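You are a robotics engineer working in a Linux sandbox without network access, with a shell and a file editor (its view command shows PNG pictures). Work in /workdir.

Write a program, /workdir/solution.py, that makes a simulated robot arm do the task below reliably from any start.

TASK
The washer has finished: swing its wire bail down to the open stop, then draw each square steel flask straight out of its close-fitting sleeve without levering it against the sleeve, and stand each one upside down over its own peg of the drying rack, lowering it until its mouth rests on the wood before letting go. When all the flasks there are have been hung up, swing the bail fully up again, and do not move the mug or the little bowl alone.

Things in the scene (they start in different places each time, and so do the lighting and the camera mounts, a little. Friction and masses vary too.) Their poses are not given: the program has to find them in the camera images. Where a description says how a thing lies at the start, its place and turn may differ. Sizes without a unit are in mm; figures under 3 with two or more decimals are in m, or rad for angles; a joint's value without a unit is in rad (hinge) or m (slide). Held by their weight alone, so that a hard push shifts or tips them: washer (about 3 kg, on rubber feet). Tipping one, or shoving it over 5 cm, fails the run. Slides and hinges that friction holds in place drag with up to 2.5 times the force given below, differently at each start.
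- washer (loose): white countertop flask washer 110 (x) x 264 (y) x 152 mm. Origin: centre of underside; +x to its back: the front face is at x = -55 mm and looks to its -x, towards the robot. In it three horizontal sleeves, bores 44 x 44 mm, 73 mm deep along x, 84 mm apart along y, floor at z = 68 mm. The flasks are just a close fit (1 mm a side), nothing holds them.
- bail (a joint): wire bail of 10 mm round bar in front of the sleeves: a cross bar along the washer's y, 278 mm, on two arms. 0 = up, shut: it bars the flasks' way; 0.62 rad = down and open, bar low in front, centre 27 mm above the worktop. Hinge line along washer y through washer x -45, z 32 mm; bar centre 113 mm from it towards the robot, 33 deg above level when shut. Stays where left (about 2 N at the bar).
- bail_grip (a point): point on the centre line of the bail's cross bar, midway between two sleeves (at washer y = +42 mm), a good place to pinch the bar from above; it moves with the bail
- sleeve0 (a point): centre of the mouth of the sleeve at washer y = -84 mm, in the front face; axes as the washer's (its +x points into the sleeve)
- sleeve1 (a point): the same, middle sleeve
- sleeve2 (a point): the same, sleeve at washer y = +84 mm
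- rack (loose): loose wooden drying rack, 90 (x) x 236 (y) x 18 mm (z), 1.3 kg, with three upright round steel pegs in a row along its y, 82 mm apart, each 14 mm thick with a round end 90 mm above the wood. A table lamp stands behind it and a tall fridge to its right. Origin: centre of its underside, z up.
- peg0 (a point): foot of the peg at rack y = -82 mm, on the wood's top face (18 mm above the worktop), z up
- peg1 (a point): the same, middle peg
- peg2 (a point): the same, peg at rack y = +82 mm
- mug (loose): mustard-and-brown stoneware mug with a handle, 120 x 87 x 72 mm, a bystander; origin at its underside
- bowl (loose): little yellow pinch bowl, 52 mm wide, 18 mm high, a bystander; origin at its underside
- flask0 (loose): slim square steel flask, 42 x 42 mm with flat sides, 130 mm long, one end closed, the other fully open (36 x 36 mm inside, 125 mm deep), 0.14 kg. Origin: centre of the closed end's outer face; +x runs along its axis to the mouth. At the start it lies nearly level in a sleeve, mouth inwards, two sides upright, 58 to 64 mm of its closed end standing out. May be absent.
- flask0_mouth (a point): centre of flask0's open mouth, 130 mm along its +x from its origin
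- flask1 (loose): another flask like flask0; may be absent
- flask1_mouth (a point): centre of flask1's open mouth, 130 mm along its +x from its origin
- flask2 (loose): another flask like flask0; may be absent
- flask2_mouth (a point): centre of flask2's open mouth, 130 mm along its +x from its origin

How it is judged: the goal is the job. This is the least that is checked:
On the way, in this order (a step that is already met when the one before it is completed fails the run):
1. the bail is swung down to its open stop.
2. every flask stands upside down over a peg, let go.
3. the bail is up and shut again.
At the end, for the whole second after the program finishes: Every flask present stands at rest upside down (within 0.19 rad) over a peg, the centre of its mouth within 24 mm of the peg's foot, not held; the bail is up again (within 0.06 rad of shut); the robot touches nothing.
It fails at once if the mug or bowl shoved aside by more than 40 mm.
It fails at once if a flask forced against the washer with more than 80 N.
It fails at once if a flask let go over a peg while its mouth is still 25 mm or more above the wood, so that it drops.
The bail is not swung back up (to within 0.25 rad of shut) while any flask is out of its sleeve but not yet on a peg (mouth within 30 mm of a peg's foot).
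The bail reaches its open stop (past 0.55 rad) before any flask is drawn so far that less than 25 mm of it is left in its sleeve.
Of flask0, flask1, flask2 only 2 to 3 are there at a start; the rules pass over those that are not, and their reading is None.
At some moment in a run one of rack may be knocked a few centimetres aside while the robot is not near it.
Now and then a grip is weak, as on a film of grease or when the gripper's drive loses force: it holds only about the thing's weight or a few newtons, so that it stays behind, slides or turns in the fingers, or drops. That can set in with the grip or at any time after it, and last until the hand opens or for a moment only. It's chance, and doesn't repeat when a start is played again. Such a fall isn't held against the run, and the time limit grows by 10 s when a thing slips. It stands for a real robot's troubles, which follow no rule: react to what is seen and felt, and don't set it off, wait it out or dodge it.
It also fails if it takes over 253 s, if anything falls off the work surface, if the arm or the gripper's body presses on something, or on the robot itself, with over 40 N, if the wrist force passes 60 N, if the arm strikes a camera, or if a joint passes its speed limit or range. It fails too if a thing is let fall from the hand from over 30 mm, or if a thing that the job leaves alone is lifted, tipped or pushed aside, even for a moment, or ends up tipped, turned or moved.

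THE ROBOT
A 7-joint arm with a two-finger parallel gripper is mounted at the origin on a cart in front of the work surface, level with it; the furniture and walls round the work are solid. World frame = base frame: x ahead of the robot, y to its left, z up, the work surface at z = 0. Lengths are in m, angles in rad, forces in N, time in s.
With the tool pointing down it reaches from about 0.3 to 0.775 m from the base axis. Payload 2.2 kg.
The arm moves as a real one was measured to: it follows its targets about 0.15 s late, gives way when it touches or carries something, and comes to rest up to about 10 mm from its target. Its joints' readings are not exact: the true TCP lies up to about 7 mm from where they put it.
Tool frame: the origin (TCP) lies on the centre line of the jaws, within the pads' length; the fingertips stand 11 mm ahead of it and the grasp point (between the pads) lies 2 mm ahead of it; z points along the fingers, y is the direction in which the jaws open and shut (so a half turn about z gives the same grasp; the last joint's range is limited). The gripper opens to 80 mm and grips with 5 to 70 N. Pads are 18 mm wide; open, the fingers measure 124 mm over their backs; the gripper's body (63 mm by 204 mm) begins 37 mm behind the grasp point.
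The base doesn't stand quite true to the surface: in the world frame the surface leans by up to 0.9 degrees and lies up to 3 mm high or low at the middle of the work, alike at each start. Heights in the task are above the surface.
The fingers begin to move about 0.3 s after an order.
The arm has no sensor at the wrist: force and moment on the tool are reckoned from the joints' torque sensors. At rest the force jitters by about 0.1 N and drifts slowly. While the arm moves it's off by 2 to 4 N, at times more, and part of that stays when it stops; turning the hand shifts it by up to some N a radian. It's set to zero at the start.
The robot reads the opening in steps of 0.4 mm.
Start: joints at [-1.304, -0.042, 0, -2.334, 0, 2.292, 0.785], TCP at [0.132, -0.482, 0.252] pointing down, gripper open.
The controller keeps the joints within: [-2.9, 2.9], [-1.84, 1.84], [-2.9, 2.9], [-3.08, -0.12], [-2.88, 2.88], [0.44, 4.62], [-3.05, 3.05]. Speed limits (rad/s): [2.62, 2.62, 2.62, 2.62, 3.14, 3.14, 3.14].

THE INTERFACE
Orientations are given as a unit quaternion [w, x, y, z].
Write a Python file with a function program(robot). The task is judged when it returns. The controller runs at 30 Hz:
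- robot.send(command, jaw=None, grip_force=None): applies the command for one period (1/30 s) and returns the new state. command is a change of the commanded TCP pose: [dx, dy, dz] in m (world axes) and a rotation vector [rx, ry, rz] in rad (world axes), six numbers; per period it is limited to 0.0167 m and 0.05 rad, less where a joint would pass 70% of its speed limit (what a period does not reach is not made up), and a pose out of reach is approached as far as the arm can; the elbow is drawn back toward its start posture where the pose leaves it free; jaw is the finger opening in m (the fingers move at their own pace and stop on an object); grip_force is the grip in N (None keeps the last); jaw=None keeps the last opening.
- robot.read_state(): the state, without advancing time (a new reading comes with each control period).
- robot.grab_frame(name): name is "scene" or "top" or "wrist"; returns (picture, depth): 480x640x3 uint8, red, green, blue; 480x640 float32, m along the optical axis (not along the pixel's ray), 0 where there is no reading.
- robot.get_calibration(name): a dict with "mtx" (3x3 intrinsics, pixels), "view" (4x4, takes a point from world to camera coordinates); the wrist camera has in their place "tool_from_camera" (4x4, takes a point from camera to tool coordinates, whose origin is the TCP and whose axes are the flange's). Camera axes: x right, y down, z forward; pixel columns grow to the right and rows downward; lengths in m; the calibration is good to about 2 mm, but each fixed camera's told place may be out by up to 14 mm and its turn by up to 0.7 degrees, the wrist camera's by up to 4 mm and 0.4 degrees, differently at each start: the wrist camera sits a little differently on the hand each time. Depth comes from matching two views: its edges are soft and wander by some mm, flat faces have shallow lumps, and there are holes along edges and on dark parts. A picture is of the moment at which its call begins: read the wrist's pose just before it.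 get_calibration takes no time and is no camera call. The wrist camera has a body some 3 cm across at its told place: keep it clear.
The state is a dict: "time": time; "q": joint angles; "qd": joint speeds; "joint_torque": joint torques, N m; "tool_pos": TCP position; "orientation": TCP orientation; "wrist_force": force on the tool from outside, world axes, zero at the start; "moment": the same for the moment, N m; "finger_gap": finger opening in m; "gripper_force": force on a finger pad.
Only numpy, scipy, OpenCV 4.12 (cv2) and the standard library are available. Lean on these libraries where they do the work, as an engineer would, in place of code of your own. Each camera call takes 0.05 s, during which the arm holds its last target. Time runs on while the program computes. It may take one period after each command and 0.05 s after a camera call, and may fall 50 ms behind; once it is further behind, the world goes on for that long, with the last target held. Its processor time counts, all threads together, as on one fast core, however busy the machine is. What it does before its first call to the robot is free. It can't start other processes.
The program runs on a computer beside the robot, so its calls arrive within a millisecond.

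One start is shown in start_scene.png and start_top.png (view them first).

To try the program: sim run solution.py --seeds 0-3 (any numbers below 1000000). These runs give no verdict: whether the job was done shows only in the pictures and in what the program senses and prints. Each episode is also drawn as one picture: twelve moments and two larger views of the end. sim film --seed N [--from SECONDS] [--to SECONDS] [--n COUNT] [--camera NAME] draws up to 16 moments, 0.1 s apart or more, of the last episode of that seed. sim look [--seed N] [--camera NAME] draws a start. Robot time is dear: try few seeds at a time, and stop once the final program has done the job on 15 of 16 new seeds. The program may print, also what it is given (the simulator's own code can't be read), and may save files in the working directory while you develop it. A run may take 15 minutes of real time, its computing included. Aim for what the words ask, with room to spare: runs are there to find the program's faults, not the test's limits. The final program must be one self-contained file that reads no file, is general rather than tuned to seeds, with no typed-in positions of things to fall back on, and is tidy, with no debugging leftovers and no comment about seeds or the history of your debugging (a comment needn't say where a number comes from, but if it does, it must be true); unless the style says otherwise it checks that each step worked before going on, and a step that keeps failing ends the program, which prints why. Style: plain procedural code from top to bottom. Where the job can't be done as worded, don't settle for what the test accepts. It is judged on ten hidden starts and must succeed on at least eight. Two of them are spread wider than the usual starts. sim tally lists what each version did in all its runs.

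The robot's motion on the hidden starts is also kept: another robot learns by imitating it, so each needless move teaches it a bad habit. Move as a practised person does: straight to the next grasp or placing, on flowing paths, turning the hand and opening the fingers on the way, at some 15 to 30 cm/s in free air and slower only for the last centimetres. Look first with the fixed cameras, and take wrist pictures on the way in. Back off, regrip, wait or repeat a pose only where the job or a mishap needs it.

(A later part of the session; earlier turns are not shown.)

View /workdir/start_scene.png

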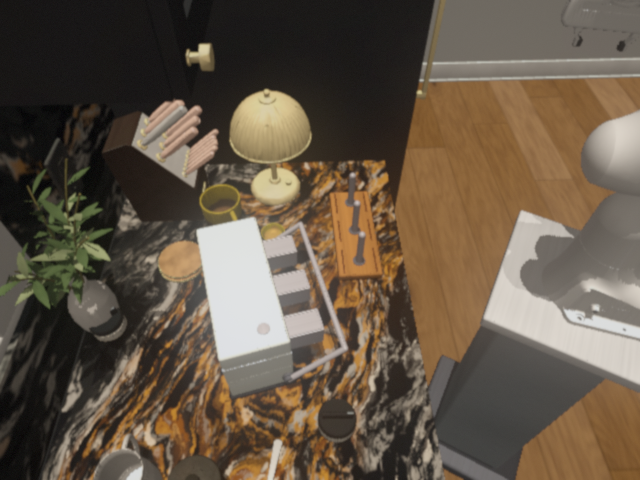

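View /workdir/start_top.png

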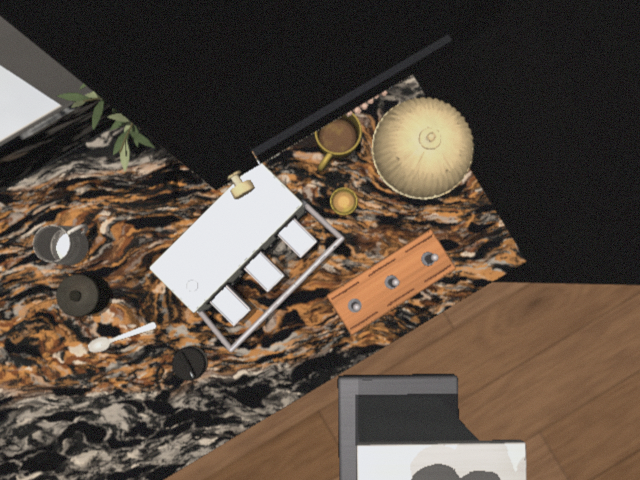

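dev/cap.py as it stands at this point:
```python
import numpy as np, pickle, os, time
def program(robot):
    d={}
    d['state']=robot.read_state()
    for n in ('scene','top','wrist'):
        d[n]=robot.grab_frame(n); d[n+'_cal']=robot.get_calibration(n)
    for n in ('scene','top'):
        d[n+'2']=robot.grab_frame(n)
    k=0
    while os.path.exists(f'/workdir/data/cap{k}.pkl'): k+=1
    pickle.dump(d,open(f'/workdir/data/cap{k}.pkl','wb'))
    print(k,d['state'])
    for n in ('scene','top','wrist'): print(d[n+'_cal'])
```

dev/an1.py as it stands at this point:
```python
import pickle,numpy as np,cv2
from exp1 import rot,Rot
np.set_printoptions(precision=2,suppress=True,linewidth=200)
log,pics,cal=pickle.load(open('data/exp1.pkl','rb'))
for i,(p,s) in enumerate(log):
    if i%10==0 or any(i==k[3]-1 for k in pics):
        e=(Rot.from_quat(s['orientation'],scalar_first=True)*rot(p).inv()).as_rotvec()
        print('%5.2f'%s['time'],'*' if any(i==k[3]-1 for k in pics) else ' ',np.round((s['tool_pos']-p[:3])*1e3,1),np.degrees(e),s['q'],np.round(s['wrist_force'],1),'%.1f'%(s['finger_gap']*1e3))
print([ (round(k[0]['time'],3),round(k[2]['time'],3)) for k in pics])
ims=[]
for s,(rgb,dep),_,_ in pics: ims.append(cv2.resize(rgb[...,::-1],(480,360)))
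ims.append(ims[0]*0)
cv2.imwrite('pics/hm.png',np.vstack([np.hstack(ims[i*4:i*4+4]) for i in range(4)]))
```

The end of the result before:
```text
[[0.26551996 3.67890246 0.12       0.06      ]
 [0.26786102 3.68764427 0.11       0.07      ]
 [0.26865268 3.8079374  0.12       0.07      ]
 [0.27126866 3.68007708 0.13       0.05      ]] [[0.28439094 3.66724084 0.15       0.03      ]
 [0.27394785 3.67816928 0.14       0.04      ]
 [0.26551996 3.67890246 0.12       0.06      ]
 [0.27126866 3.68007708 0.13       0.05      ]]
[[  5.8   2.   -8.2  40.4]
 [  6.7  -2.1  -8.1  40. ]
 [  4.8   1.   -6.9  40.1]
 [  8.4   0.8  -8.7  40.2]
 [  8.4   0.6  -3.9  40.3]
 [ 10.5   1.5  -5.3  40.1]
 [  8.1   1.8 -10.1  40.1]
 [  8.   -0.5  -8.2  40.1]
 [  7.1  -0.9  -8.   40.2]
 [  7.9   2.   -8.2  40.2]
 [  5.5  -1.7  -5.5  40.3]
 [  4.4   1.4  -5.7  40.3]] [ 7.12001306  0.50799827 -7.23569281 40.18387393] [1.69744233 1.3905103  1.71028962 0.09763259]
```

```bash
cd /workdir; cat > solution.py <<'E'
"""Unload the flask washer: bail down, every flask upside down on a peg, bail up again.

A hand pose is (x, y, z, yaw, pitch, roll): all angles zero is the tool pointing down with its
camera towards +x, and positive pitch points the fingers forward.  A waypoint is a pose followed
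by a speed limit.  Things are 4x4 frames in the world, with the origins the task gives them.
"""
from types import SimpleNamespace

import cv2
import numpy as np
from scipy import interpolate, ndimage, optimize
from scipy.spatial import cKDTree
from scipy.spatial.transform import Rotation

# The things.
WASHER_SIZE = np.array([0.110, 0.264, 0.152])
FRONT_X = -0.055
SLEEVE_Y = (-0.084, 0.0, 0.084)
SLEEVE_Z = 0.089
HINGE = np.array([-0.045, 0.0, 0.032])
BAIL_REACH, BAIL_HALF_WIDTH, BAR_RADIUS = 0.113, 0.139, 0.005
BAIL_SHUT_RISE, BAIL_OPEN = np.radians(33), 0.62
RACK_SIZE = np.array([0.090, 0.236, 0.018])
PEG_Y = (-0.082, 0.0, 0.082)
PEG_HEIGHT, PEG_RADIUS = 0.090, 0.007
FLASK_SIZE = np.array([0.130, 0.042, 0.042])
UP = np.array([0.0, 0.0, 1.0])

# The robot: per joint the link offset, the link length and the quarter turns of twist.
LINKS = ((0, 0.333, 0), (0, 0, -1), (0, 0.316, 1), (0.0825, 0, 1),
         (-0.0825, 0.384, -1), (0, 0, 1), (0.088, 0, 1))
TOOL_LENGTH = 0.2082
JOINT_LOW = np.array([-2.9, -1.84, -2.9, -3.08, -2.88, 0.44, -3.05])
JOINT_HIGH = np.array([2.9, 1.84, 2.9, -0.12, 2.88, 4.62, 3.05])
JOINT_SPEED = 0.52 * np.array([2.62, 2.62, 2.62, 2.62, 3.14, 3.14, 3.14])
START_POSTURE = np.array([-1.304, -0.042, 0, -2.334, 0, 2.292, 0.785])
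POSTURE_PULL = 0.6 * np.array([0, 1, 1, 1, 1, 1, 0])
ARM_DELAYS = np.linspace(0.12, 0.24, 7)
PERIOD = 1 / 30
FINGERTIP, PAD_FACE, PAD_LEDGE = 0.011, 0.008, -0.0075

# How the job is done.
FAST, BRISK, SLOW, CREEP, TURN_RATE = 0.28, 0.14, 0.07, 0.03, 1.3
FLASK_JAW, BAR_JAW = 0.064, 0.036
FLASK_GRIP, BAR_GRIP = 60, 25
GRIP_INSET = 0.017
BUMP_FORCE = 20
TRIES = 4


class GiveUp(Exception):
    """A step cannot be done; the message says why."""


# ---------------------------------------------------------------- geometry

def frame(position, yaw=0.0, dip=0.0):
    """Frame whose x axis has this heading and dips this far below level."""
    result = np.eye(4)
    result[:3, :3] = Rotation.from_euler("ZY", [yaw, dip]).as_matrix()
    result[:3, 3] = position
    return result


def heading(thing):
    return np.arctan2(thing[1, 0], thing[0, 0])


def wrapped(angle):
    return (angle + np.pi) % (2 * np.pi) - np.pi


def to_world(thing, points):
    return np.asarray(points) @ thing[:3, :3].T + thing[:3, 3]


def to_local(thing, points):
    return (points - thing[:3, 3]) @ thing[:3, :3]


def hand_frames(poses):
    """Tool frames of any array of poses or waypoints."""
    turns = Rotation.from_euler("ZYX", (poses[..., 3:6] * [1, -1, 1]).reshape(-1, 3))
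    result = np.tile(np.eye(4), poses.shape[:-1] + (1, 1))
    result[..., :3, :3] = turns.as_matrix().reshape(poses.shape[:-1] + (3, 3)) * [1, -1, -1]
    result[..., :3, 3] = poses[..., :3]
    return result


def hand_pose(tool, near_yaw):
    """Pose of a tool frame, with its yaw within half a turn of near_yaw."""
    yaw, dip, roll = Rotation.from_matrix(tool[:3, :3] * [1, -1, -1]).as_euler("ZYX")
    return np.r_[tool[:3, 3], near_yaw + wrapped(yaw - near_yaw), -dip, roll]


def difference(target, start):
    """Shift and rotation vector, in world axes, that take one frame to another."""
    turn = Rotation.from_matrix(target[:3, :3] @ start[:3, :3].T)
    return np.r_[target[:3, 3] - start[:3, 3], turn.as_rotvec()]


def displaced(thing, change):
    result = thing.copy()
    result[:3, :3] = Rotation.from_rotvec(change[3:]).as_matrix() @ thing[:3, :3]
    result[:3, 3] += change[:3]
    return result


def box_distance(points, centre, size):
    """Signed distance of points from an axis-aligned box."""
    out = np.abs(points - centre) - np.asarray(size) / 2
    x, y, z = out[..., 0], out[..., 1], out[..., 2]
    outside = np.sqrt(np.maximum(x, 0) ** 2 + np.maximum(y, 0) ** 2 + np.maximum(z, 0) ** 2)
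    return outside + np.minimum(np.maximum(np.maximum(x, y), z), 0)


def rod_distance(points, start, end, radius):
    """Signed distance of points from a round-ended rod."""
    along = np.subtract(end, start)
    share = np.clip((points - start) @ along / (along @ along), 0, 1)
    return np.linalg.norm(points - start - share[..., None] * along, axis=-1) - radius


def bar_centre(angle, y=0.0):
    """A point on the centre line of the bail's cross bar, in the washer's frame."""
    rise = BAIL_SHUT_RISE - angle
    return HINGE + [-BAIL_REACH * np.cos(rise), y, BAIL_REACH * np.sin(rise)]


def bail_distance(washer, angle, points):
    local = to_local(washer, points)
    local[..., 1] = np.abs(local[..., 1])
    corner = bar_centre(angle, BAIL_HALF_WIDTH)
    return np.minimum(rod_distance(local, bar_centre(angle), corner, BAR_RADIUS),
                      rod_distance(local, HINGE + [0, BAIL_HALF_WIDTH, 0], corner, BAR_RADIUS))


def washer_distance(washer, points):
    return box_distance(to_local(washer, points), WASHER_SIZE / 2 * UP, WASHER_SIZE)


def flask_distance(flask, points):
    return box_distance(to_local(flask, points), FLASK_SIZE * [0.5, 0, 0], FLASK_SIZE)


def rack_distance(rack, points):
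    local = to_local(rack, points)
    wood = box_distance(local, RACK_SIZE / 2 * UP, RACK_SIZE)
    local[..., 1] -= np.clip(np.round(local[..., 1] / PEG_Y[2]), -1, 1) * PEG_Y[2]
    top = (RACK_SIZE[2] + PEG_HEIGHT - PEG_RADIUS) * UP
    return np.minimum(wood, rod_distance(local, PEG_RADIUS * UP, top, PEG_RADIUS))


def peg_foot(scene, peg):
    return to_world(scene.rack, [0, PEG_Y[peg], RACK_SIZE[2]])


def standing_flasks(scene):
    """Frames of all the flasks whose place is known and that are not in the hand."""
    sleeved = [scene.washer @ flask for flask in scene.sleeved.values()]
    return sleeved + [scene.rack @ flask for flask in scene.hung.values()] + scene.fallen


def ground_height(scene, points):
    return points[..., :2] @ scene.ground[:2] + scene.ground[2]


def things_distance(scene, points, flasks, bail=True):
    """Distance of points from the washer, the rack, the given flasks and the bail."""
    distances = [washer_distance(scene.washer, points), rack_distance(scene.rack, points)]
    distances += [flask_distance(flask, points) for flask in flasks]
    if bail:
        distances.append(bail_distance(scene.washer, scene.bail, points))
    return np.min(distances, axis=0)


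# ---------------------------------------------------------------- a model of the arm

def link_frames(joints):
    """Frames of the seven links and the tool, for each row of joint angles."""
    frames = np.zeros((len(joints), 8, 4, 4))
    frames[:, :, 3, 3] = 1
    offset, length, twist = np.array(LINKS + ((0, TOOL_LENGTH, 0),)).T
    angles = np.c_[joints, np.full(len(joints), -np.pi / 4)]
    cos, sin, flat, zero = np.cos(angles), np.sin(angles), 1 - np.abs(twist), 0 * angles
    frames[:, :, 0] = np.stack([cos, -sin, zero, zero + offset], -1)
    frames[:, :, 1] = np.stack([sin * flat, cos * flat, zero - twist, zero - length * twist], -1)
    frames[:, :, 2] = np.stack([sin * twist, cos * twist, zero + flat, zero + length * flat], -1)
    for link in range(1, 8):
        frames[:, link] = frames[:, link - 1] @ frames[:, link]
    return frames


def spline(waypoints, per_span):
    """Smooth path that leaves and arrives along the end legs and rounds the corners between."""
    spans = waypoints.shape[-2] - 2
    knots = np.r_[0, 0, np.arange(spans + 1), spans, spans]
    curve = interpolate.BSpline(knots, waypoints, 2, axis=waypoints.ndim - 2)
    return curve(np.linspace(0, spans, spans * per_span + 1))


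def predict(joints, paths):
    """What the controller would make of each path: joints, seconds per step, dexterity, miss."""
    steps = np.diff(paths, axis=1)
    seconds = np.maximum(np.linalg.norm(steps[..., :3], axis=2) / paths[:, 1:, 6],
                         np.linalg.norm(steps[..., 3:6], axis=2) / TURN_RATE)
    targets = hand_frames(paths)
    joints = np.broadcast_to(joints, (len(paths), 7))
    track, stiffness, misses = [joints], [], []
    for k in range(1, paths.shape[1]):
        for pull in (seconds[:, k - 1, None] * POSTURE_PULL, 0):
            frames = link_frames(joints)
            axes, tool = frames[:, :7, :3, 2], frames[:, 7]
            levers = tool[:, None, :3, 3] - frames[:, :7, :3, 3]
            columns = np.concatenate([np.cross(axes, levers), axes], 2)
            jacobian = columns.transpose(0, 2, 1)
            turn = targets[:, k, :3, :3] @ tool[:, :3, :3].transpose(0, 2, 1)
            error = np.c_[targets[:, k, :3, 3] - tool[:, :3, 3],
                          (turn[:, [2, 0, 1], [1, 2, 0]] - turn[:, [1, 2, 0], [2, 0, 1]]) / 2]
            drift = (pull * (START_POSTURE - joints))[..., None]
            square = jacobian @ columns + 1e-4 * np.eye(6)
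            change = drift + columns @ np.linalg.solve(square, error[..., None] - jacobian @ drift)
            joints = np.clip(joints + change[..., 0], JOINT_LOW, JOINT_HIGH)
        track.append(joints)
        stiffness.append(square)
        misses.append(np.linalg.norm(error, axis=1))
    track = np.stack(track, 1)
    seconds = np.maximum(seconds, (np.abs(np.diff(track, axis=1)) / JOINT_SPEED).max(2))
    dexterity = np.sqrt(np.linalg.eigvalsh(np.stack(stiffness, 1))[..., 0]).min(1)
    return track, seconds, dexterity, np.max(misses, axis=0)


def hand_balls(arm, jaw):
    """The hand as balls (x, y, z, radius) in the tool frame: fingers, body, camera, wrist."""
    fingers = [(0, side * (jaw / 2 + out), z, radius) for side in (-1, 1)
               for out, z, radius in ((0.007, 0.002, 0.009), (0.013, -0.021, 0.011))]
    body = [(x, y, -0.050, 0.015) for x in (-0.015, 0.015) for y in np.linspace(-0.087, 0.087, 9)]
    body += [(0, y, -0.078, 0.030) for y in np.linspace(-0.072, 0.072, 5)]
    camera = [(*arm.camera[:3, 3], 0.021), (*arm.camera[:3, 3] * [0.65, 1, 1], 0.018)]
    wrist = [(0, 0, -0.128, 0.046), (0, 0.055, -0.125, 0.032), (0, 0, -0.170, 0.050),
             (0, 0, -0.210, 0.055), (0, 0, -0.250, 0.050)]
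    return [np.array(part) for part in (fingers, body, camera, wrist)]


FOREARM_BALLS = np.array([(0, 0, 0, 0.060), (0, 0.070, 0, 0.055), (0, 0.075, -0.10, 0.045),
                          (0, 0.03, -0.19, 0.060), (0, 0, -0.27, 0.065), (0.08, 0, -0.384, 0.10)])


def ball_centres(frames, balls):
    return balls[:, :3] @ np.swapaxes(frames[..., :3, :3], -1, -2) + frames[..., None, :3, 3]


def room(scene, frames, balls, flasks, bail=True):
    """Least distance from anything around of the balls carried by each frame."""
    centres = ball_centres(frames, balls)
    cells = np.round((centres - scene.grid_origin) / GRID_CELL).astype(int)
    distance = scene.grid[tuple(np.moveaxis(np.clip(cells, 0, GRID_SHAPE - 1), -1, 0))]
    distance = np.minimum(distance, centres[..., 2] - ground_height(scene, centres))
    low = centres[..., 2] - balls[:, 3] < WASHER_SIZE[2] + 0.04
    distance[low] = np.minimum(distance[low], things_distance(scene, centres[low], flasks, bail))
    return (distance - balls[:, 3]).min(-1)


def crowding(clearance, wanted=0.025):
    """Cost, in seconds, of passing this close to something; above 100 it would touch."""
    return 4 * np.clip(1 - clearance / wanted, 0, None) ** 2 + 100 * (clearance < 0.001)


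def hand_crowding(arm, scene, poses, jaw, flasks, bail=True):
    """Crowding of the hand along each row of poses."""
    tools = hand_frames(poses)
    return sum(crowding(room(scene, tools, balls, flasks, bail).min(-1), wanted)
               for balls, wanted in zip(hand_balls(arm, jaw), (0.012, 0.02, 0.025, 0.03)))


def route_costs(arm, scene, joints, routes, jaw, flasks, held=None, bail=True):
    """Cost of each route (time, crowding, awkward postures) and the joints it ends in."""
    paths = spline(routes, 6)
    track, seconds, dexterity, miss = predict(joints, paths)
    cost = seconds.sum(1) + hand_crowding(arm, scene, paths[:, 2:], jaw, flasks, bail)
    forearm = link_frames(track[:, ::3].reshape(-1, 7))[:, 4].reshape(len(paths), -1, 4, 4)
    cost += crowding(room(scene, forearm, FOREARM_BALLS, flasks).min(1), 0.04)
    column = rod_distance(ball_centres(forearm, FOREARM_BALLS[:2]), 0 * UP, 0.33 * UP, 0.13)
    cost += crowding(column.min((1, 2)), 0.04)
    if held is not None:
        balls = np.array([(x, 0, 0, 0.024) for x in np.linspace(0.02, 0.11, 4)])
        clearance = room(scene, hand_frames(paths) @ held[:, None], balls, flasks)
        cost += crowding(np.where(paths[..., 6] > BRISK, clearance, 1).min(1), 0.02)
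    slack = np.minimum(track - JOINT_LOW, JOINT_HIGH - track)[:, 3:].min((1, 2))
    cost += crowding(slack, 0.2) + 8 * np.clip(1 - dexterity / 0.08, 0, None) ** 2
    return cost + 100 * (miss > 0.03), track[:, -1]


def waypoint(pose, speed, shift=(0, 0, 0)):
    return np.r_[pose[:3] + shift, pose[3:6], speed]


DETOURS = [(rise, out, turned) for rise in (0.0, 0.05, 0.11) for out in (0.0, -0.06, 0.08)
           for turned in (0.5, 0.2, 0.8)]


def route(departure, arrival, detour=DETOURS[0]):
    """Join two lists of waypoints by one that is raised, moved outward and partly turned."""
    rise, out, turned = detour
    first, last = departure[-1], arrival[0]
    middle = (first + last) / 2
    middle[:2] *= 1 + out / np.hypot(*middle[:2])
    middle[2] = max(first[2], last[2]) + rise
    middle[3] = first[3] + turned * (last[3] - first[3])
    middle[6] = FAST
    return np.array([*departure, middle, *arrival])


def best_route(arm, scene, options, jaw, flasks, extra=0.0, held=None, bail=True):
    """The cheapest way through one of the (departure, arrival) options: index, waypoints, cost."""
    def costs(chosen, routes):
        return route_costs(arm, scene, arm.state["q"], routes, jaw, flasks,
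                           None if held is None else held[chosen], bail)[0] + extra[chosen]

    extra = np.broadcast_to(extra, len(options))
    chosen = np.arange(len(options))
    if len(options) > 2:
        chosen = np.argsort(costs(chosen, np.array([route(*option) for option in options])))[:2]
    routes = np.array([route(*options[k], detour) for k in chosen for detour in DETOURS])
    chosen = np.repeat(chosen, len(DETOURS))
    cost = costs(chosen, routes)
    best = np.argmin(cost)
    return chosen[best], routes[best], cost[best]


# ---------------------------------------------------------------- moving

def tool_frame(state):
    result = np.eye(4)
    result[:3, :3] = Rotation.from_quat(state["orientation"], scalar_first=True).as_matrix()
    result[:3, 3] = state["tool_pos"]
    return result


def start_arm(robot):
    state = robot.read_state()
    tool = tool_frame(state)
    return SimpleNamespace(robot=robot, state=state, pose=hand_pose(tool, 0.0), sag=np.zeros(6),
                           times=[-np.inf], commands=[tool], jaw=FLASK_JAW, grip=FLASK_GRIP,
                           camera=np.array(robot.get_calibration("wrist")["tool_from_camera"]))


def step(arm, pose, firm=True):
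    """Command one period towards a pose; if firm, learn how far the arm falls short of it."""
    change = difference(displaced(hand_frames(pose), -arm.sag), arm.commands[-1])
    change /= max(1, np.linalg.norm(change[:3]) / 0.0165, np.linalg.norm(change[3:]) / 0.0495)
    arm.commands.append(displaced(arm.commands[-1], change))
    arm.state = arm.robot.send(change, jaw=arm.jaw, grip_force=arm.grip)
    arm.times.append(arm.state["time"] - PERIOD)
    arm.pose = pose[:6].copy()
    del arm.times[1:-12], arm.commands[1:-12]
    if firm:
        due = np.searchsorted(arm.times, arm.state["time"] - ARM_DELAYS) - 1
        expected = np.mean([arm.commands[k] for k in due], axis=0)
        arm.sag += 0.16 * (difference(tool_frame(arm.state), expected) - arm.sag)


def timed(arm, waypoints):
    """The waypoints' path as one pose per period, easing in and out of every change of speed."""
    coarse = spline(waypoints, 8)
    seconds = predict(arm.state["q"], coarse[None])[1][0]
    path = spline(waypoints, 64)
    length = np.linalg.norm(np.diff(path[:, :6], axis=0) * [1, 1, 1, 0.2, 0.2, 0.2], axis=1)
    length = np.r_[0, np.cumsum(length + 1e-9)]
    clock = np.r_[0, np.cumsum(seconds + 1e-6)]
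    progress = np.interp(np.arange(0, clock[-1] + PERIOD, PERIOD), clock, length[::8])
    window = np.hanning(14)[1:-1]
    progress = np.convolve(np.pad(progress, len(window) - 1, "edge"), window / window.sum(), "valid")
    return interpolate.interp1d(length, path, axis=0)(np.clip(progress, 0, length[-1]))


def force(arm):
    return np.array(arm.state["wrist_force"])


def miss(arm):
    """How far the hand is from the pose it was last asked for."""
    return difference(hand_frames(arm.pose), tool_frame(arm.state))


def settle(arm, tolerance=0.0015, periods=20):
    for _ in range(periods):
        error = miss(arm)
        if np.linalg.norm(error[:3]) < tolerance and np.linalg.norm(error[3:]) < 8 * tolerance:
            return
        step(arm, arm.pose)


def halt(arm):
    """Take the pose the hand has now as its target, so that it stops pressing on."""
    pose = hand_pose(tool_frame(arm.state), arm.pose[3])
    for _ in range(3):
        step(arm, pose, firm=False)


def bumped(arm):
    if np.linalg.norm(force(arm)) < BUMP_FORCE:
        return False
    print("the hand met something; stopping")
    halt(arm)
    return True


def wait_for_fingers(arm, since):
    """Hold still until the fingers, given their order at that time, have come to rest."""
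    gaps = []
    while arm.state["time"] < since + 2.0:
        step(arm, arm.pose, firm=False)
        gaps.append(arm.state["finger_gap"])
        if arm.state["time"] > since + 0.5 and len(gaps) > 2 and np.ptp(gaps[-3:]) < 0.0005:
            return


def order_fingers(arm, jaw):
    arm.jaw = jaw
    step(arm, arm.pose, firm=False)
    return arm.state["time"]


def eased(shift, wanted):
    """One period's progress of a correction that is blended into a running path."""
    change = 0.25 * (wanted - shift)
    return shift + change / max(1, np.linalg.norm(change[:3]) / 0.003)


def departure(arm, rise=0.05, back=0.015):
    """Waypoints that take the hand clear of where it is, upward and away from its fingertips."""
    away = rise * UP - back * hand_frames(arm.pose)[:3, 2]
    return [waypoint(arm.pose, BRISK), waypoint(arm.pose, FAST, away),
            waypoint(arm.pose, FAST, 1.3 * away)]


# ---------------------------------------------------------------- seeing

GRID_CELL, GRID_SHAPE = 0.01, np.array([85, 130, 70])
MAP_CELL, MAP_CORNER, MAP_SHAPE = 0.004, np.array([0.1, -0.45]), np.array([200, 300])


def depth_points(arm, name, stride, jump):
    """Camera-frame points of a new picture, without those smeared across depth edges."""
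    depth = arm.robot.grab_frame(name)[1]
    spread = cv2.morphologyEx(depth, cv2.MORPH_GRADIENT, np.ones((3, 3), np.uint8))
    rows, columns = np.nonzero(((depth > 0) & (spread < jump * depth))[::stride, ::stride])
    pixels = np.c_[columns * stride, rows * stride, np.ones(len(rows))]
    rays = pixels @ np.linalg.inv(arm.robot.get_calibration(name)["mtx"]).T
    return rays * depth[rows * stride, columns * stride, None]


def wrist_points(arm, stride=4):
    """World points seen by the wrist camera, less the fingers, and the tool frame of the moment."""
    state = arm.robot.read_state()
    points = to_world(arm.camera, depth_points(arm, "wrist", stride, 0.035))
    fingers = ((np.abs(points[:, 0]) < 0.014) & (points[:, 2] < FINGERTIP + 0.005)
               & (np.abs(points[:, 1]) > state["finger_gap"] / 2 - 0.003))
    return to_world(tool_frame(state), points[~fingers]), tool_frame(state)


def calibrate_wrist_camera(arm):
    """Shift the camera's told place so that it sees the open fingers where they are."""
    points = depth_points(arm, "wrist", 1, 0.03)
    x, y, z = to_world(arm.camera, points[points[:, 2] < 0.13]).T
    if min(np.sum(y > 0), np.sum(y < 0)) < 1000:
        return
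    middle = (np.percentile(y[y > 0], 5) + np.percentile(y[y < 0], 95)) / 2
    pads = np.abs(np.abs(y - middle) - arm.state["finger_gap"] / 2 - 0.004) < 0.002
    ledge = np.median(z[pads & (x < np.percentile(x[pads], 85) - 0.004)])
    face = np.median(x[pads & (z > ledge + 0.003) & (z < ledge + 0.012)])
    error = np.array([face - PAD_FACE, middle, ledge - PAD_LEDGE])
    if np.all(np.abs(error) < 0.006):
        arm.camera[:3, 3] -= error


def fit_ground(points):
    """Coefficients of z = ax + by + c for the work surface among the points."""
    points = points[(np.abs(points[:, 2]) < 0.04) & (np.hypot(*points[:, :2].T) > 0.28)][::3]
    terms = np.c_[points[:, :2], np.ones(len(points))]
    plane = np.array([0, 0, np.median(points[:, 2])])
    for band in (0.015, 0.008, 0.005, 0.004, 0.003):
        near = np.abs(points[:, 2] - terms @ plane) < band
        plane = np.linalg.lstsq(terms[near], points[near, 2], rcond=None)[0]
    return plane


def fixed_points(arm, name):
    """Points seen by a fixed camera, with z the height above the work surface."""
    view = np.array(arm.robot.get_calibration(name)["view"])
    points = to_local(view, depth_points(arm, name, 2, 0.02))
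    plane = fit_ground(points)
    points[:, 2] -= points[:, :2] @ plane[:2] + plane[2]
    points[:, :2] -= points[:, 2:] * -plane[:2]
    return points


def aligned_points(arm, scene, name):
    """World points of a fixed camera, moved to agree with the wrist camera about the washer."""
    points = fixed_points(arm, name)
    points[:, :2] += scene.washer[:2, 3] - scene.washer_seen[name]
    points[:, 2] += ground_height(scene, points)
    return points


def height_map(points):
    """Highest point over each cell of the work area, NaN where nothing was seen."""
    cells = np.round((points[:, :2] - MAP_CORNER) / MAP_CELL).astype(int)
    keep = np.all((cells >= 0) & (cells < MAP_SHAPE), axis=1) & (np.abs(points[:, 2] - 0.07) < 0.1)
    heights = np.full(MAP_SHAPE, np.nan)
    np.fmax.at(heights, tuple(cells[keep].T), points[keep, 2])
    return heights


def match_rectangle(votes, size, yaws):
    """Place (x, y, yaw) where a rectangle best covers +1 cells with -1 cells round it; its score."""
    def template(x, y, yaw):
        out = np.maximum(np.abs(x * np.cos(yaw) + y * np.sin(yaw)) - size[0] / 2,
                         np.abs(y * np.cos(yaw) - x * np.sin(yaw)) - size[1] / 2)
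        return -np.tanh(out / MAP_CELL) * np.clip((0.02 - out) / 0.01, 0, 1)

    reach = int((np.hypot(*size[:2]) / 2 + 0.02) / MAP_CELL)
    x, y = np.mgrid[-reach:reach + 1, -reach:reach + 1] * MAP_CELL
    votes = votes.astype(np.float32)
    scores = np.array([cv2.filter2D(votes, -1, template(x, y, yaw).astype(np.float32),
                                    borderType=cv2.BORDER_CONSTANT) for yaw in yaws])
    turn, row, column = np.unravel_index(np.argmax(scores), scores.shape)
    patch = np.pad(votes, reach)[row:row + 2 * reach + 1, column:column + 2 * reach + 1]
    start = np.array([0, 0, yaws[turn]])
    best = optimize.minimize(
        lambda p: -np.sum(patch * template(x - p[0], y - p[1], p[2])), start, method="Nelder-Mead",
        options={"initial_simplex": start + np.r_[[[0, 0, 0]], np.diag([0.004, 0.004, 0.05])],
                 "xatol": 5e-4, "fatol": 1})
    place = best.x + np.r_[MAP_CORNER + MAP_CELL * np.array([row, column]), 0]
    return place, -best.fun * MAP_CELL ** 2 / (size[0] * size[1])


def rack_votes(heights):
    return 1.0 * (np.abs(heights - 0.020) < 0.009) - 1.0 * (heights < 0.011)


def survey(arm):
    """First look with the fixed cameras: washer, flasks, rack and everything to keep clear of."""
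    clouds = {name: fixed_points(arm, name) for name in ("top", "scene")}
    yaws = np.radians(np.arange(-90, 90, 7.5))
    places = {}
    for name, points in clouds.items():
        heights = height_map(points)
        lid = np.abs(heights - WASHER_SIZE[2]) < 0.014
        places[name], score = match_rectangle(2.0 * lid - np.isfinite(heights), WASHER_SIZE, yaws)
        if score < 0.3:
            raise GiveUp(f"the {name} camera does not show the washer")
        x, y, yaw = places[name]
        places[name][2] += np.pi * (x * np.cos(yaw) + y * np.sin(yaw) < 0)
    place = np.mean(list(places.values()), axis=0)
    for name, points in clouds.items():
        points[:, :2] += place[:2] - places[name][:2]
    scene = SimpleNamespace(washer=frame([*place[:2], 0], place[2]), bail=0.0, ground=np.zeros(3),
                            washer_seen={name: places[name][:2] for name in places},
                            sleeved={}, hung={}, fallen=[])

    points = np.vstack(list(clouds.values()))
    place, score = match_rectangle(rack_votes(height_map(points)), RACK_SIZE, yaws)
    if score < 0.3:
        raise GiveUp("the fixed cameras do not show the rack")
    scene.rack = frame([*place[:2], 0], place[2])

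    local = to_local(scene.washer, points)
    for sleeve, y in enumerate(SLEEVE_Y):
        top = [FRONT_X - 0.033, y, SLEEVE_Z + FLASK_SIZE[2] / 2]
        if np.sum(box_distance(local, top, [0.036, 0.03, 0.03]) < 0) > 40:
            scene.sleeved[sleeve] = frame([FRONT_X - 0.061, y, SLEEVE_Z])
    if not scene.sleeved:
        raise GiveUp("no flask is to be seen in the washer")

    scene.grid_origin = np.array([0.1, -0.5, 0.0])
    points = points[points[:, 2] > 0.014]
    points = points[things_distance(scene, points, standing_flasks(scene)) > 0.03]
    points = points[~on_robot(arm, points)]
    edges = [low + GRID_CELL * (np.arange(count + 1) - 0.5)
             for low, count in zip(scene.grid_origin, GRID_SHAPE)]
    solid = np.histogramdd(points, edges)[0] > 0
    labels = ndimage.label(solid, np.ones((3, 3, 3)))[0]
    solid &= np.bincount(labels.ravel())[labels] > 8
    scene.grid = ndimage.distance_transform_edt(~solid, GRID_CELL) - GRID_CELL / 2
    return scene


def on_robot(arm, points):
    """Which of the points lie on the arm or the hand."""
    frames = link_frames(np.array([arm.state["q"]]))[0]
    corners = np.r_[[0 * UP], frames[[0, 2, 3, 4, 6], :3, 3]]
    near = [rod_distance(points, a, b, 0.14) < 0 for a, b in zip(corners, corners[1:])]
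    balls = np.vstack(hand_balls(arm, arm.state["finger_gap"]))
    distance, nearest = cKDTree(ball_centres(frames[7], balls)).query(points)
    return np.any(near, axis=0) | (distance < balls[nearest, 3] + 0.03)


def fit(distance, points, start, bands, most=700):
    """Parameters that bring distance(parameters, points) to zero for the points near the model.

    The parameters are scaled alike; a faint pull keeps those that the points leave open at their
    start.  Also returns the share of the first band's points that lie on the fitted model."""
    values = np.array(start, float)
    points = points[np.abs(distance(values, points)) < bands[0]]
    if len(points) < 60:
        return values, 0.0
    points = points[::1 + len(points) // most]
    for band in bands:
        near = points[np.abs(distance(values, points)) < band]
        values = optimize.least_squares(
            lambda v: np.r_[distance(v, near), 0.3 * (v - start)], values, loss="soft_l1",
            f_scale=band / 5, xtol=1e-2, ftol=1e-2, max_nfev=6).x
    return values, np.mean(np.abs(distance(values, points)) < 0.0025)


def nudged(thing, values):
    """An upright thing moved by (x, y, z) and turned by the last value, at 0.1 m from its axis."""
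    return frame(thing[:3, 3] + values[:3], heading(thing) + values[3] / 0.1)


def see_washer(scene, points, bands=(0.012, 0.004)):
    """Refine the washer's place from wrist points."""
    def distance(values, near):
        washer = nudged(scene.washer, values)
        return np.min([washer_distance(washer, near), bail_distance(washer, scene.bail, near)]
                      + [flask_distance(washer @ f, near) for f in scene.sleeved.values()], axis=0)

    points = points[points[:, 2] > ground_height(scene, points) + 0.02]
    values, share = fit(distance, points, np.zeros(4), bands)
    if share > 0.6:
        scene.washer = nudged(scene.washer, values)
        scene.rack[:2, 3] += values[:2] * (len(bands) > 2)
    return share > 0.6


def see_sleeve(scene, points, sleeve):
    """The flask standing out of a sleeve, in the washer's frame, or None if none is seen."""
    x, y, z = to_local(scene.washer, points).T
    top = ((np.abs(y - SLEEVE_Y[sleeve]) < 0.013) & (x < FRONT_X - 0.008) & (x > FRONT_X - 0.135)
           & (np.abs(z - SLEEVE_Z - 0.015) < 0.012))
    top &= bail_distance(scene.washer, scene.bail, points) > 0.006
    if top.sum() < 60:
        return None
    end = np.percentile(x[top], 1)
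    top &= x > end + 0.005
    if top.sum() < 40:
        return None
    slope, height = np.polyfit(x[top] - end, z[top], 1)
    return frame([end, SLEEVE_Y[sleeve], height - FLASK_SIZE[2] / 2], dip=-slope)


def see_bail(scene, points):
    """Read the bail's angle from wrist points; False if its bar is not seen."""
    local = to_local(scene.washer, points) - HINGE
    near = (np.abs(local[:, 1]) < 0.125) & (np.abs(np.hypot(local[:, 0], local[:, 2]) - BAIL_REACH) < 0.007)
    points = points[near & (points[:, 2] > ground_height(scene, points) + 0.012)]
    for flask in standing_flasks(scene):
        points = points[flask_distance(flask, points) > 0.005]
    angles = np.arange(-0.04, BAIL_OPEN + 0.05, 0.01)
    votes = [np.sum(np.exp(-(bail_distance(scene.washer, angle, points[::2]) / 0.0015) ** 2))
             for angle in angles]
    if max(votes) < 15:
        return False
    scene.bail = angles[np.argmax(votes)]
    return True


def see_rack(scene, points):
    """Refine the rack's place from wrist points; False unless they show it and a peg clearly."""
    points = points[box_distance(to_local(scene.rack, points), 0.06 * UP, [0.15, 0.3, 0.11]) < 0]
    points = points[points[:, 2] > ground_height(scene, points) + 0.008]
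    points = points[bail_distance(scene.washer, scene.bail, points) > 0.01]
    for flask in standing_flasks(scene):
        points = points[flask_distance(flask, points) > 0.018]
    high = to_local(scene.rack, points)[:, 2] > RACK_SIZE[2] + 0.012
    pegs, wood = points[high], points[~high]
    points = np.r_[pegs, wood[::1 + len(wood) // (len(pegs) + 100)]]
    values, share = fit(lambda v, near: rack_distance(nudged(scene.rack, v), near),
                        points, np.zeros(4), (0.03, 0.008, 0.004), 500)
    rack = nudged(scene.rack, values)
    if share < 0.6 or np.sum(np.abs(rack_distance(rack, pegs)) < 0.0025) < 40:
        return False
    scene.rack = rack
    return True


def find_rack_again(scene, points):
    """Follow the rack if it has been knocked aside; True if it has."""
    heights = height_map(points - ground_height(scene, points)[:, None] * UP)
    cells = MAP_CORNER + MAP_CELL * np.moveaxis(np.indices(MAP_SHAPE), 0, -1)
    near = np.linalg.norm(cells - scene.rack[:2, 3], axis=-1) < 0.23
    yaws = heading(scene.rack) + np.radians(np.arange(-24, 25, 8))
    place, score = match_rectangle(rack_votes(heights) * near, RACK_SIZE, yaws)
    rack = frame([*place[:2], scene.rack[2, 3]], place[2])
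    ends = [[0, PEG_Y[0], 0], [0, PEG_Y[2], 0]]
    moved = np.linalg.norm(to_world(rack, ends) - to_world(scene.rack, ends), axis=1).max()
    if score < 0.3 or moved < 0.012:
        return False
    print(f"the rack is {moved * 1000:.0f} mm from where it was")
    scene.rack = rack
    return True


def in_hand(lean, inset=GRIP_INSET, beside=0.0):
    """A held flask's frame in the tool frame; lean is how far its mouth points along the fingers."""
    flask = frame(0.002 * UP, dip=-lean) @ np.diag([1, -1, -1, 1])
    return flask @ frame([-inset, 0, beside])


def see_held(points, tool, hold):
    """The held flask's (lean, inset, beside) from wrist points, or None if it is not there."""
    points = to_local(tool, points)
    points = points[(np.abs(points[:, 1]) < 0.016) & (np.linalg.norm(points, axis=1) < 0.145)]
    if len(points) < 100:
        return None
    few = points[::1 + len(points) // 150]
    leans = hold[0] + np.radians(np.arange(-42, 130, 6))
    votes = [np.sum(np.exp(-(flask_distance(in_hand(lean, *hold[1:]), few) / 0.007) ** 2))
             for lean in leans]
    scale = np.array([0.06, 1, 1])
    start = np.array([leans[np.argmax(votes)], *hold[1:]]) * scale
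    values, share = fit(lambda v, near: flask_distance(in_hand(*v / scale), near),
                        points, start, (0.015, 0.004), 300)
    return values / scale if share > 0.6 else None


# ---------------------------------------------------------------- the bail

def bail_arrival(scene, y, angles, turn, standoff):
    """Waypoints that come down on the bar and go with it through the angles."""
    attitude = np.r_[0, 0, 0, heading(scene.washer) + turn[0], turn[1:]]
    fingers = hand_frames(attitude)[:3, 2]
    arc = [waypoint(attitude, SLOW, to_world(scene.washer, bar_centre(angle, y)) - standoff * fingers)
           for angle in angles]
    return [waypoint(arc[0], FAST, -0.11 * fingers), waypoint(arc[0], BRISK, -0.04 * fingers), *arc]


def open_bail(arm, scene):
    """Press the bar down to its stop with the fingertips."""
    standoff = FINGERTIP + BAR_RADIUS
    angles = np.linspace(scene.bail - 0.03, BAIL_OPEN + 0.03, 5)
    places = [(y, (0, pitch, 0)) for y in (-0.042, 0.0, 0.042, 0.084, 0.115) for pitch in (0.1, 0.2)]
    leave = departure(arm, rise=0.06 * (arm.pose[2] < 0.2), back=0.0)
    options = [(leave, bail_arrival(scene, y, angles, turn, standoff)) for y, turn in places]
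    chosen, waypoints, cost = best_route(arm, scene, options, FLASK_JAW, standing_flasks(scene),
                                         bail=False)
    if cost > 100:
        raise GiveUp("there is no room to press the bail down")
    y, turn = places[chosen]
    poses = timed(arm, waypoints)
    contact = waypoints[-len(angles)]
    to_go = np.linalg.norm(poses[:, :3] - contact[:3], axis=1)
    looks = {np.argmax(to_go < distance) for distance in (0.085, 0.035)}
    shift = wanted = np.zeros(7)
    pushes = []
    for k, pose in enumerate(poses):
        shift = eased(shift, wanted)
        step(arm, pose + shift)
        if k in looks:
            points = wrist_points(arm)[0]
            if not scene.ground.any():
                meet_washer(scene, points)
            else:
                see_washer(scene, points)
            wanted = bail_arrival(scene, y, angles, turn, standoff)[2] - contact
            wanted[3] = wrapped(wanted[3])
        pushes.append(force(arm)[2])
        if bumped(arm):
            return False
    sliding = np.median(pushes[-14:-6])
    for _ in range(8):
        if force(arm)[2] > sliding + 3:
            break
        step(arm, arm.pose)
    halt(arm)
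    scene.bail = BAIL_OPEN
    return see_bail(scene, wrist_points(arm, 3)[0]) and scene.bail > BAIL_OPEN - 0.035


def meet_washer(scene, points):
    """First wrist picture of the washer: tie what the fixed cameras saw to the hand's reckoning."""
    scene.ground = fit_ground(points)
    for thing in (scene.washer, scene.rack):
        thing[2, 3] = ground_height(scene, thing[:3, 3])
    before = scene.washer[:3, 3].copy()
    if not see_washer(scene, points, (0.025, 0.01, 0.004)):
        raise GiveUp("the wrist camera does not find the washer where the fixed cameras saw it")
    scene.grid_origin = scene.grid_origin + scene.washer[:3, 3] - before


def shut_bail(arm, scene, since):
    """Pinch the bar from above and swing it up to its stop."""
    def arrival(y, side, low):
        angles = np.linspace(scene.bail, -0.015, 5)
        tilts = np.interp(angles, [0, BAIL_OPEN], [0.42, low])
        arc = [bail_arrival(scene, y, [angle], (side * np.pi / 2, 0, side * tilt), -0.001)
               for angle, tilt in zip(angles, tilts)]
        return arc[0] + [waypoints[2] for waypoints in arc[1:]]

    places = [(y, side, low) for y in (-0.042, 0.0, 0.042, 0.08, 0.112) for side in (1, -1)
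              for low in (0.2, 0.3)]
    options = [(departure(arm), arrival(*place)) for place in places]
    chosen, waypoints, cost = best_route(arm, scene, options, BAR_JAW, standing_flasks(scene),
                                         bail=False)
    if cost > 100:
        raise GiveUp("there is no room to pinch the bail")
    wait_for_fingers(arm, since)
    waypoints = waypoints[:-4]
    waypoints[-1, 6] = CREEP
    poses = timed(arm, waypoints)
    to_go = np.linalg.norm(poses[:, :3] - poses[-1, :3], axis=1)
    look = np.argmax(to_go < 0.06)
    shift = wanted = np.zeros(7)
    for k, pose in enumerate(poses):
        shift = eased(shift, wanted)
        if np.linalg.norm(pose[:3] - poses[0, :3]) > 0.04 or k >= look:
            arm.jaw, arm.grip = BAR_JAW, BAR_GRIP
        step(arm, pose + shift)
        if k == look:
            points = wrist_points(arm)[0]
            see_washer(scene, points)
            see_bail(scene, points)
            wanted = np.r_[(arrival(*places[chosen])[2] - waypoints[-1])[:6], 0]
        if bumped(arm):
            return False
    settle(arm, 0.002)
    wait_for_fingers(arm, order_fingers(arm, 0.0))
    for pose in timed(arm, np.array(arrival(*places[chosen])[2:])):
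        step(arm, pose)
        if bumped(arm) or arm.state["finger_gap"] < BAR_RADIUS:
            break
    settle(arm, 0.002, 8)
    halt(arm)
    wait_for_fingers(arm, order_fingers(arm, BAR_JAW))
    for pose in timed(arm, np.array(departure(arm, rise=0.0, back=0.04))):
        step(arm, pose)
    settle(arm, 0.005)
    points = wrist_points(arm, 3)[0]
    return see_bail(scene, points) and scene.bail < 0.035


# ---------------------------------------------------------------- the flasks

def grasp_pose(flask, lean, near_yaw):
    return hand_pose(flask @ np.linalg.inv(in_hand(lean)), near_yaw)


def grasp_arrival(grasp, slant):
    """Waypoints that slide the open fingers over a flask, slanting in from its closed end."""
    way = np.array([-np.sin(slant) * np.cos(grasp[3]), -np.sin(slant) * np.sin(grasp[3]), np.cos(slant)])
    return [waypoint(grasp, FAST, 0.085 * way), waypoint(grasp, BRISK, 0.035 * way),
            waypoint(grasp, SLOW)]


def seat_pose(scene, peg, hold, yaw):
    """The pose in which the held flask stands upright on the wood round a peg."""
    pose = np.array([0, 0, 0, yaw, hold[0] - np.pi / 2, 0])
    mouth = to_world(hand_frames(pose) @ in_hand(*hold), FLASK_SIZE * [1, 0, 0])
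    pose[:3] = peg_foot(scene, peg) - mouth
    return pose


def seat_arrival(seat):
    """Waypoints that bring the mouth over the peg and straight down to the wood."""
    return [waypoint(seat, speed, height * UP) for height, speed in
            ((PEG_HEIGHT + 0.045, BRISK + 0.04), (PEG_HEIGHT - 0.012, SLOW), (0.04, BRISK),
             (0.012, SLOW), (0.0, CREEP))]


def draw_departure(scene, grasp, sleeve):
    """Waypoints that draw a flask straight out of its sleeve, or lift it if it is in none."""
    if sleeve is None:
        return [waypoint(grasp, speed, height * UP) for height, speed in
                ((0, SLOW), (0.02, SLOW), (0.05, BRISK), (0.11, FAST))]
    inside = scene.sleeved[sleeve][0, 3] + FLASK_SIZE[0] - FRONT_X
    out = -scene.washer[:3, 0] - scene.washer[:2, 0] @ scene.ground[:2] * UP
    lifted = waypoint(grasp, BRISK + 0.03, (inside + 0.016) * out + 0.075 * UP)
    lifted[4] = min(lifted[4], 0.0)
    return [waypoint(grasp, SLOW), waypoint(grasp, SLOW + 0.02, (inside - 0.006) * out),
            waypoint(grasp, SLOW, (inside + 0.014) * out), lifted]


def seat_yaws(arm, scene, peg, hold, yaw, flasks, count):
    """The few headings round a peg that leave the hand most room for the least turning."""
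    yaws = yaw + np.radians(np.arange(-180, 181, 8))
    poses = np.array([seat_pose(scene, peg, hold, 0.0)] * len(yaws))
    reach = (poses[0, :2] - peg_foot(scene, peg)[:2]) @ [1, 1j] * np.exp(1j * yaws)
    poses[:, :2], poses[:, 3] = peg_foot(scene, peg)[:2] + np.c_[reach.real, reach.imag], yaws
    lowering = poses[:, None] + np.outer([0, 0.05, 0.11], [0, 0, 1, 0, 0, 0])
    cost = hand_crowding(arm, scene, lowering, FLASK_JAW, flasks) + np.abs(yaws - yaw) / TURN_RATE
    cost += 2 * (yaws < np.arctan2(poses[:, 1], poses[:, 0]) - 2.0)
    return yaws[np.argsort(cost)[:count]]


def next_pegs(scene):
    """The free pegs worth using now, so that the rack fills from the end far from the washer."""
    free = [peg for peg in range(len(PEG_Y)) if peg not in scene.hung]
    free.sort(key=lambda peg: -np.linalg.norm(peg_foot(scene, peg) - scene.washer[:3, 3]))
    if scene.hung:
        free.sort(key=lambda peg: np.linalg.norm(peg_foot(scene, peg) - scene.washer[:3, 3])
                  > min(np.linalg.norm(peg_foot(scene, full) - scene.washer[:3, 3]) for full in scene.hung))
    return free[:1 + len(PEG_Y) - scene.count - sum(peg < 0 for peg in free)] if not scene.hung else free[:1]


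def other_flasks(scene, flask):
    return [other for other in standing_flasks(scene) if np.abs(other - flask).max() > 1e-6]


def plan_grasp(arm, scene, flask, sleeve, leans):
    """The lean to grip a flask at, chosen with the hanging in mind, and the way there."""
    others = other_flasks(scene, flask)
    radial = np.arctan2(flask[1, 3], flask[0, 3])
    grasps = [grasp_pose(flask, lean, radial) for lean in leans]
    leave = departure(arm)
    routes = np.array([route(leave, grasp_arrival(grasp, 0.5)) for grasp in grasps])
    joints = predict(arm.state["q"], spline(routes, 6))[0][:, -1]
    carries = [(k, route(draw_departure(scene, grasps[k], sleeve),
                         seat_arrival(seat_pose(scene, peg, (leans[k],), yaw))))
               for k in range(len(leans)) for peg in next_pegs(scene)
               for yaw in seat_yaws(arm, scene, peg, (leans[k],), grasps[k][3], others, 3)]
    which = np.array([k for k, _ in carries])
    held = np.array([in_hand(lean) for lean in leans])[which]
    costs = route_costs(arm, scene, joints[which], np.array([way for _, way in carries]),
                        FLASK_SIZE[1], others, held)[0]
    slants = (0.25, 0.8)
    later = np.repeat([costs[which == k].min() for k in range(len(leans))], len(slants))
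    options = [(leave, grasp_arrival(grasp, slant)) for grasp in grasps for slant in slants]
    chosen, waypoints, cost = best_route(arm, scene, options, FLASK_JAW, standing_flasks(scene), later)
    return leans[chosen // len(slants)], waypoints, cost


def plan_carry(arm, scene, hold, leave, flasks):
    """The peg for the held flask and the way there."""
    places = [(peg, yaw) for peg in next_pegs(scene)
              for yaw in seat_yaws(arm, scene, peg, hold, arm.pose[3], flasks, 6)]
    options = [(leave, seat_arrival(seat_pose(scene, peg, hold, yaw))) for peg, yaw in places]
    held = np.array([in_hand(*hold)] * len(options))
    chosen, waypoints, cost = best_route(arm, scene, options, FLASK_SIZE[1], flasks, held=held)
    return places[chosen][0], waypoints, cost
E
cat > dev/fake.py <<'E'
import sys,pickle,time,numpy as np,cv2
sys.path.insert(0,'/workdir')
import solution as S
class Fake:
    def __init__(s,k): s.d=pickle.load(open(f'/workdir/data/cap{k}.pkl','rb'))
    def read_state(s): return s.d['state']
    def grab_frame(s,n): return s.d[n]
    def get_calibration(s,n): return s.d[n+'_cal']
if __name__=='__main__':
  cv2.setNumThreads(1); ims=[]
  for k in range(12):
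    arm=S.start_arm(Fake(k)); t=time.process_time(); c=arm.camera.copy(); S.calibrate_wrist_camera(arm); sc=S.survey(arm)
    print(k,'%.2fs'%(time.process_time()-t),np.round((arm.camera-c)[:3,3]*1e3,1),np.round(sc.washer[:2,3],3),'%.1f'%np.degrees(S.heading(sc.washer)),np.round(sc.rack[:2,3],3),'%.1f'%np.degrees(S.heading(sc.rack)),list(sc.sleeved))
    solid=sc.grid[:,:,:45]<0; H=(solid*np.arange(45)).max(2)
    im=cv2.applyColorMap((H*5.6).astype(np.uint8),cv2.COLORMAP_TURBO); im[H==0]=0
    g=np.moveaxis(np.indices(H.shape),0,-1)*.01+sc.grid_origin[:2]
    im[(S.things_distance(sc,np.dstack([g,H*0+.012]),[])<0.003)&(H==0)]=128
    ims.append(cv2.resize(im[::-1,::-1],None,fx=4,fy=4,interpolation=0))
  cv2.imwrite('pics/hm.png',np.vstack([np.hstack(ims[i*3:i*3+3]) for i in range(4)]))
E
OMP_NUM_THREADS=1 python3 dev/fake.py
```

View /workdir/pics/hm.png

```text
0 1.17s [ 2.2 -2.   0.7] [0.515 0.384] 54.7 [0.468 0.145] 52.3 [0, 1, 2]
1 1.07s [1.3 2.  0.6] [0.498 0.347] 26.5 [0.499 0.047] 15.9 [0, 2]
2 0.90s [ 3.2 -1.1 -0.6] [0.532 0.384] 32.8 [0.477 0.081] 47.3 [0, 1]
3 1.02s [-0.4 -0.9  1.3] [0.565 0.359] 35.7 [0.506 0.025] 39.4 [0, 1, 2]
4 1.00s [-0.4 -0.6 -3.6] [0.474 0.33 ] 23.2 [0.502 0.037] 8.2 [0, 1, 2]
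5 0.94s [-2.5 -1.5 -2.2] [0.537 0.409] 48.1 [0.511 0.092] -10.1 [0, 2]
6 0.98s [-0.1 -1.8  2.6] [0.539 0.302] 18.7 [0.477 0.016] 38.2 [0, 1, 2]
7 1.02s [0.  0.5 0.7] [0.546 0.318] 5.7 [0.485 0.039] 52.0 [0, 1, 2]
8 0.97s [0.9 0.9 0.6] [0.588 0.394] 26.8 [0.486 0.017] 19.8 [0, 1]
9 0.93s [ 0.1 -2.   0.7] [0.512 0.362] 27.9 [0.464 0.038] 24.3 [0, 1, 2]
10 0.90s [ 2.5  1.7 -2. ] [0.474 0.311] 16.3 [0.536 0.032] 28.5 [0, 1]
11 1.04s [ 3.6 -1.4 -1.8] [0.534 0.36 ] 35.7 [0.472 0.064] 44.9 [0, 1, 2]
```

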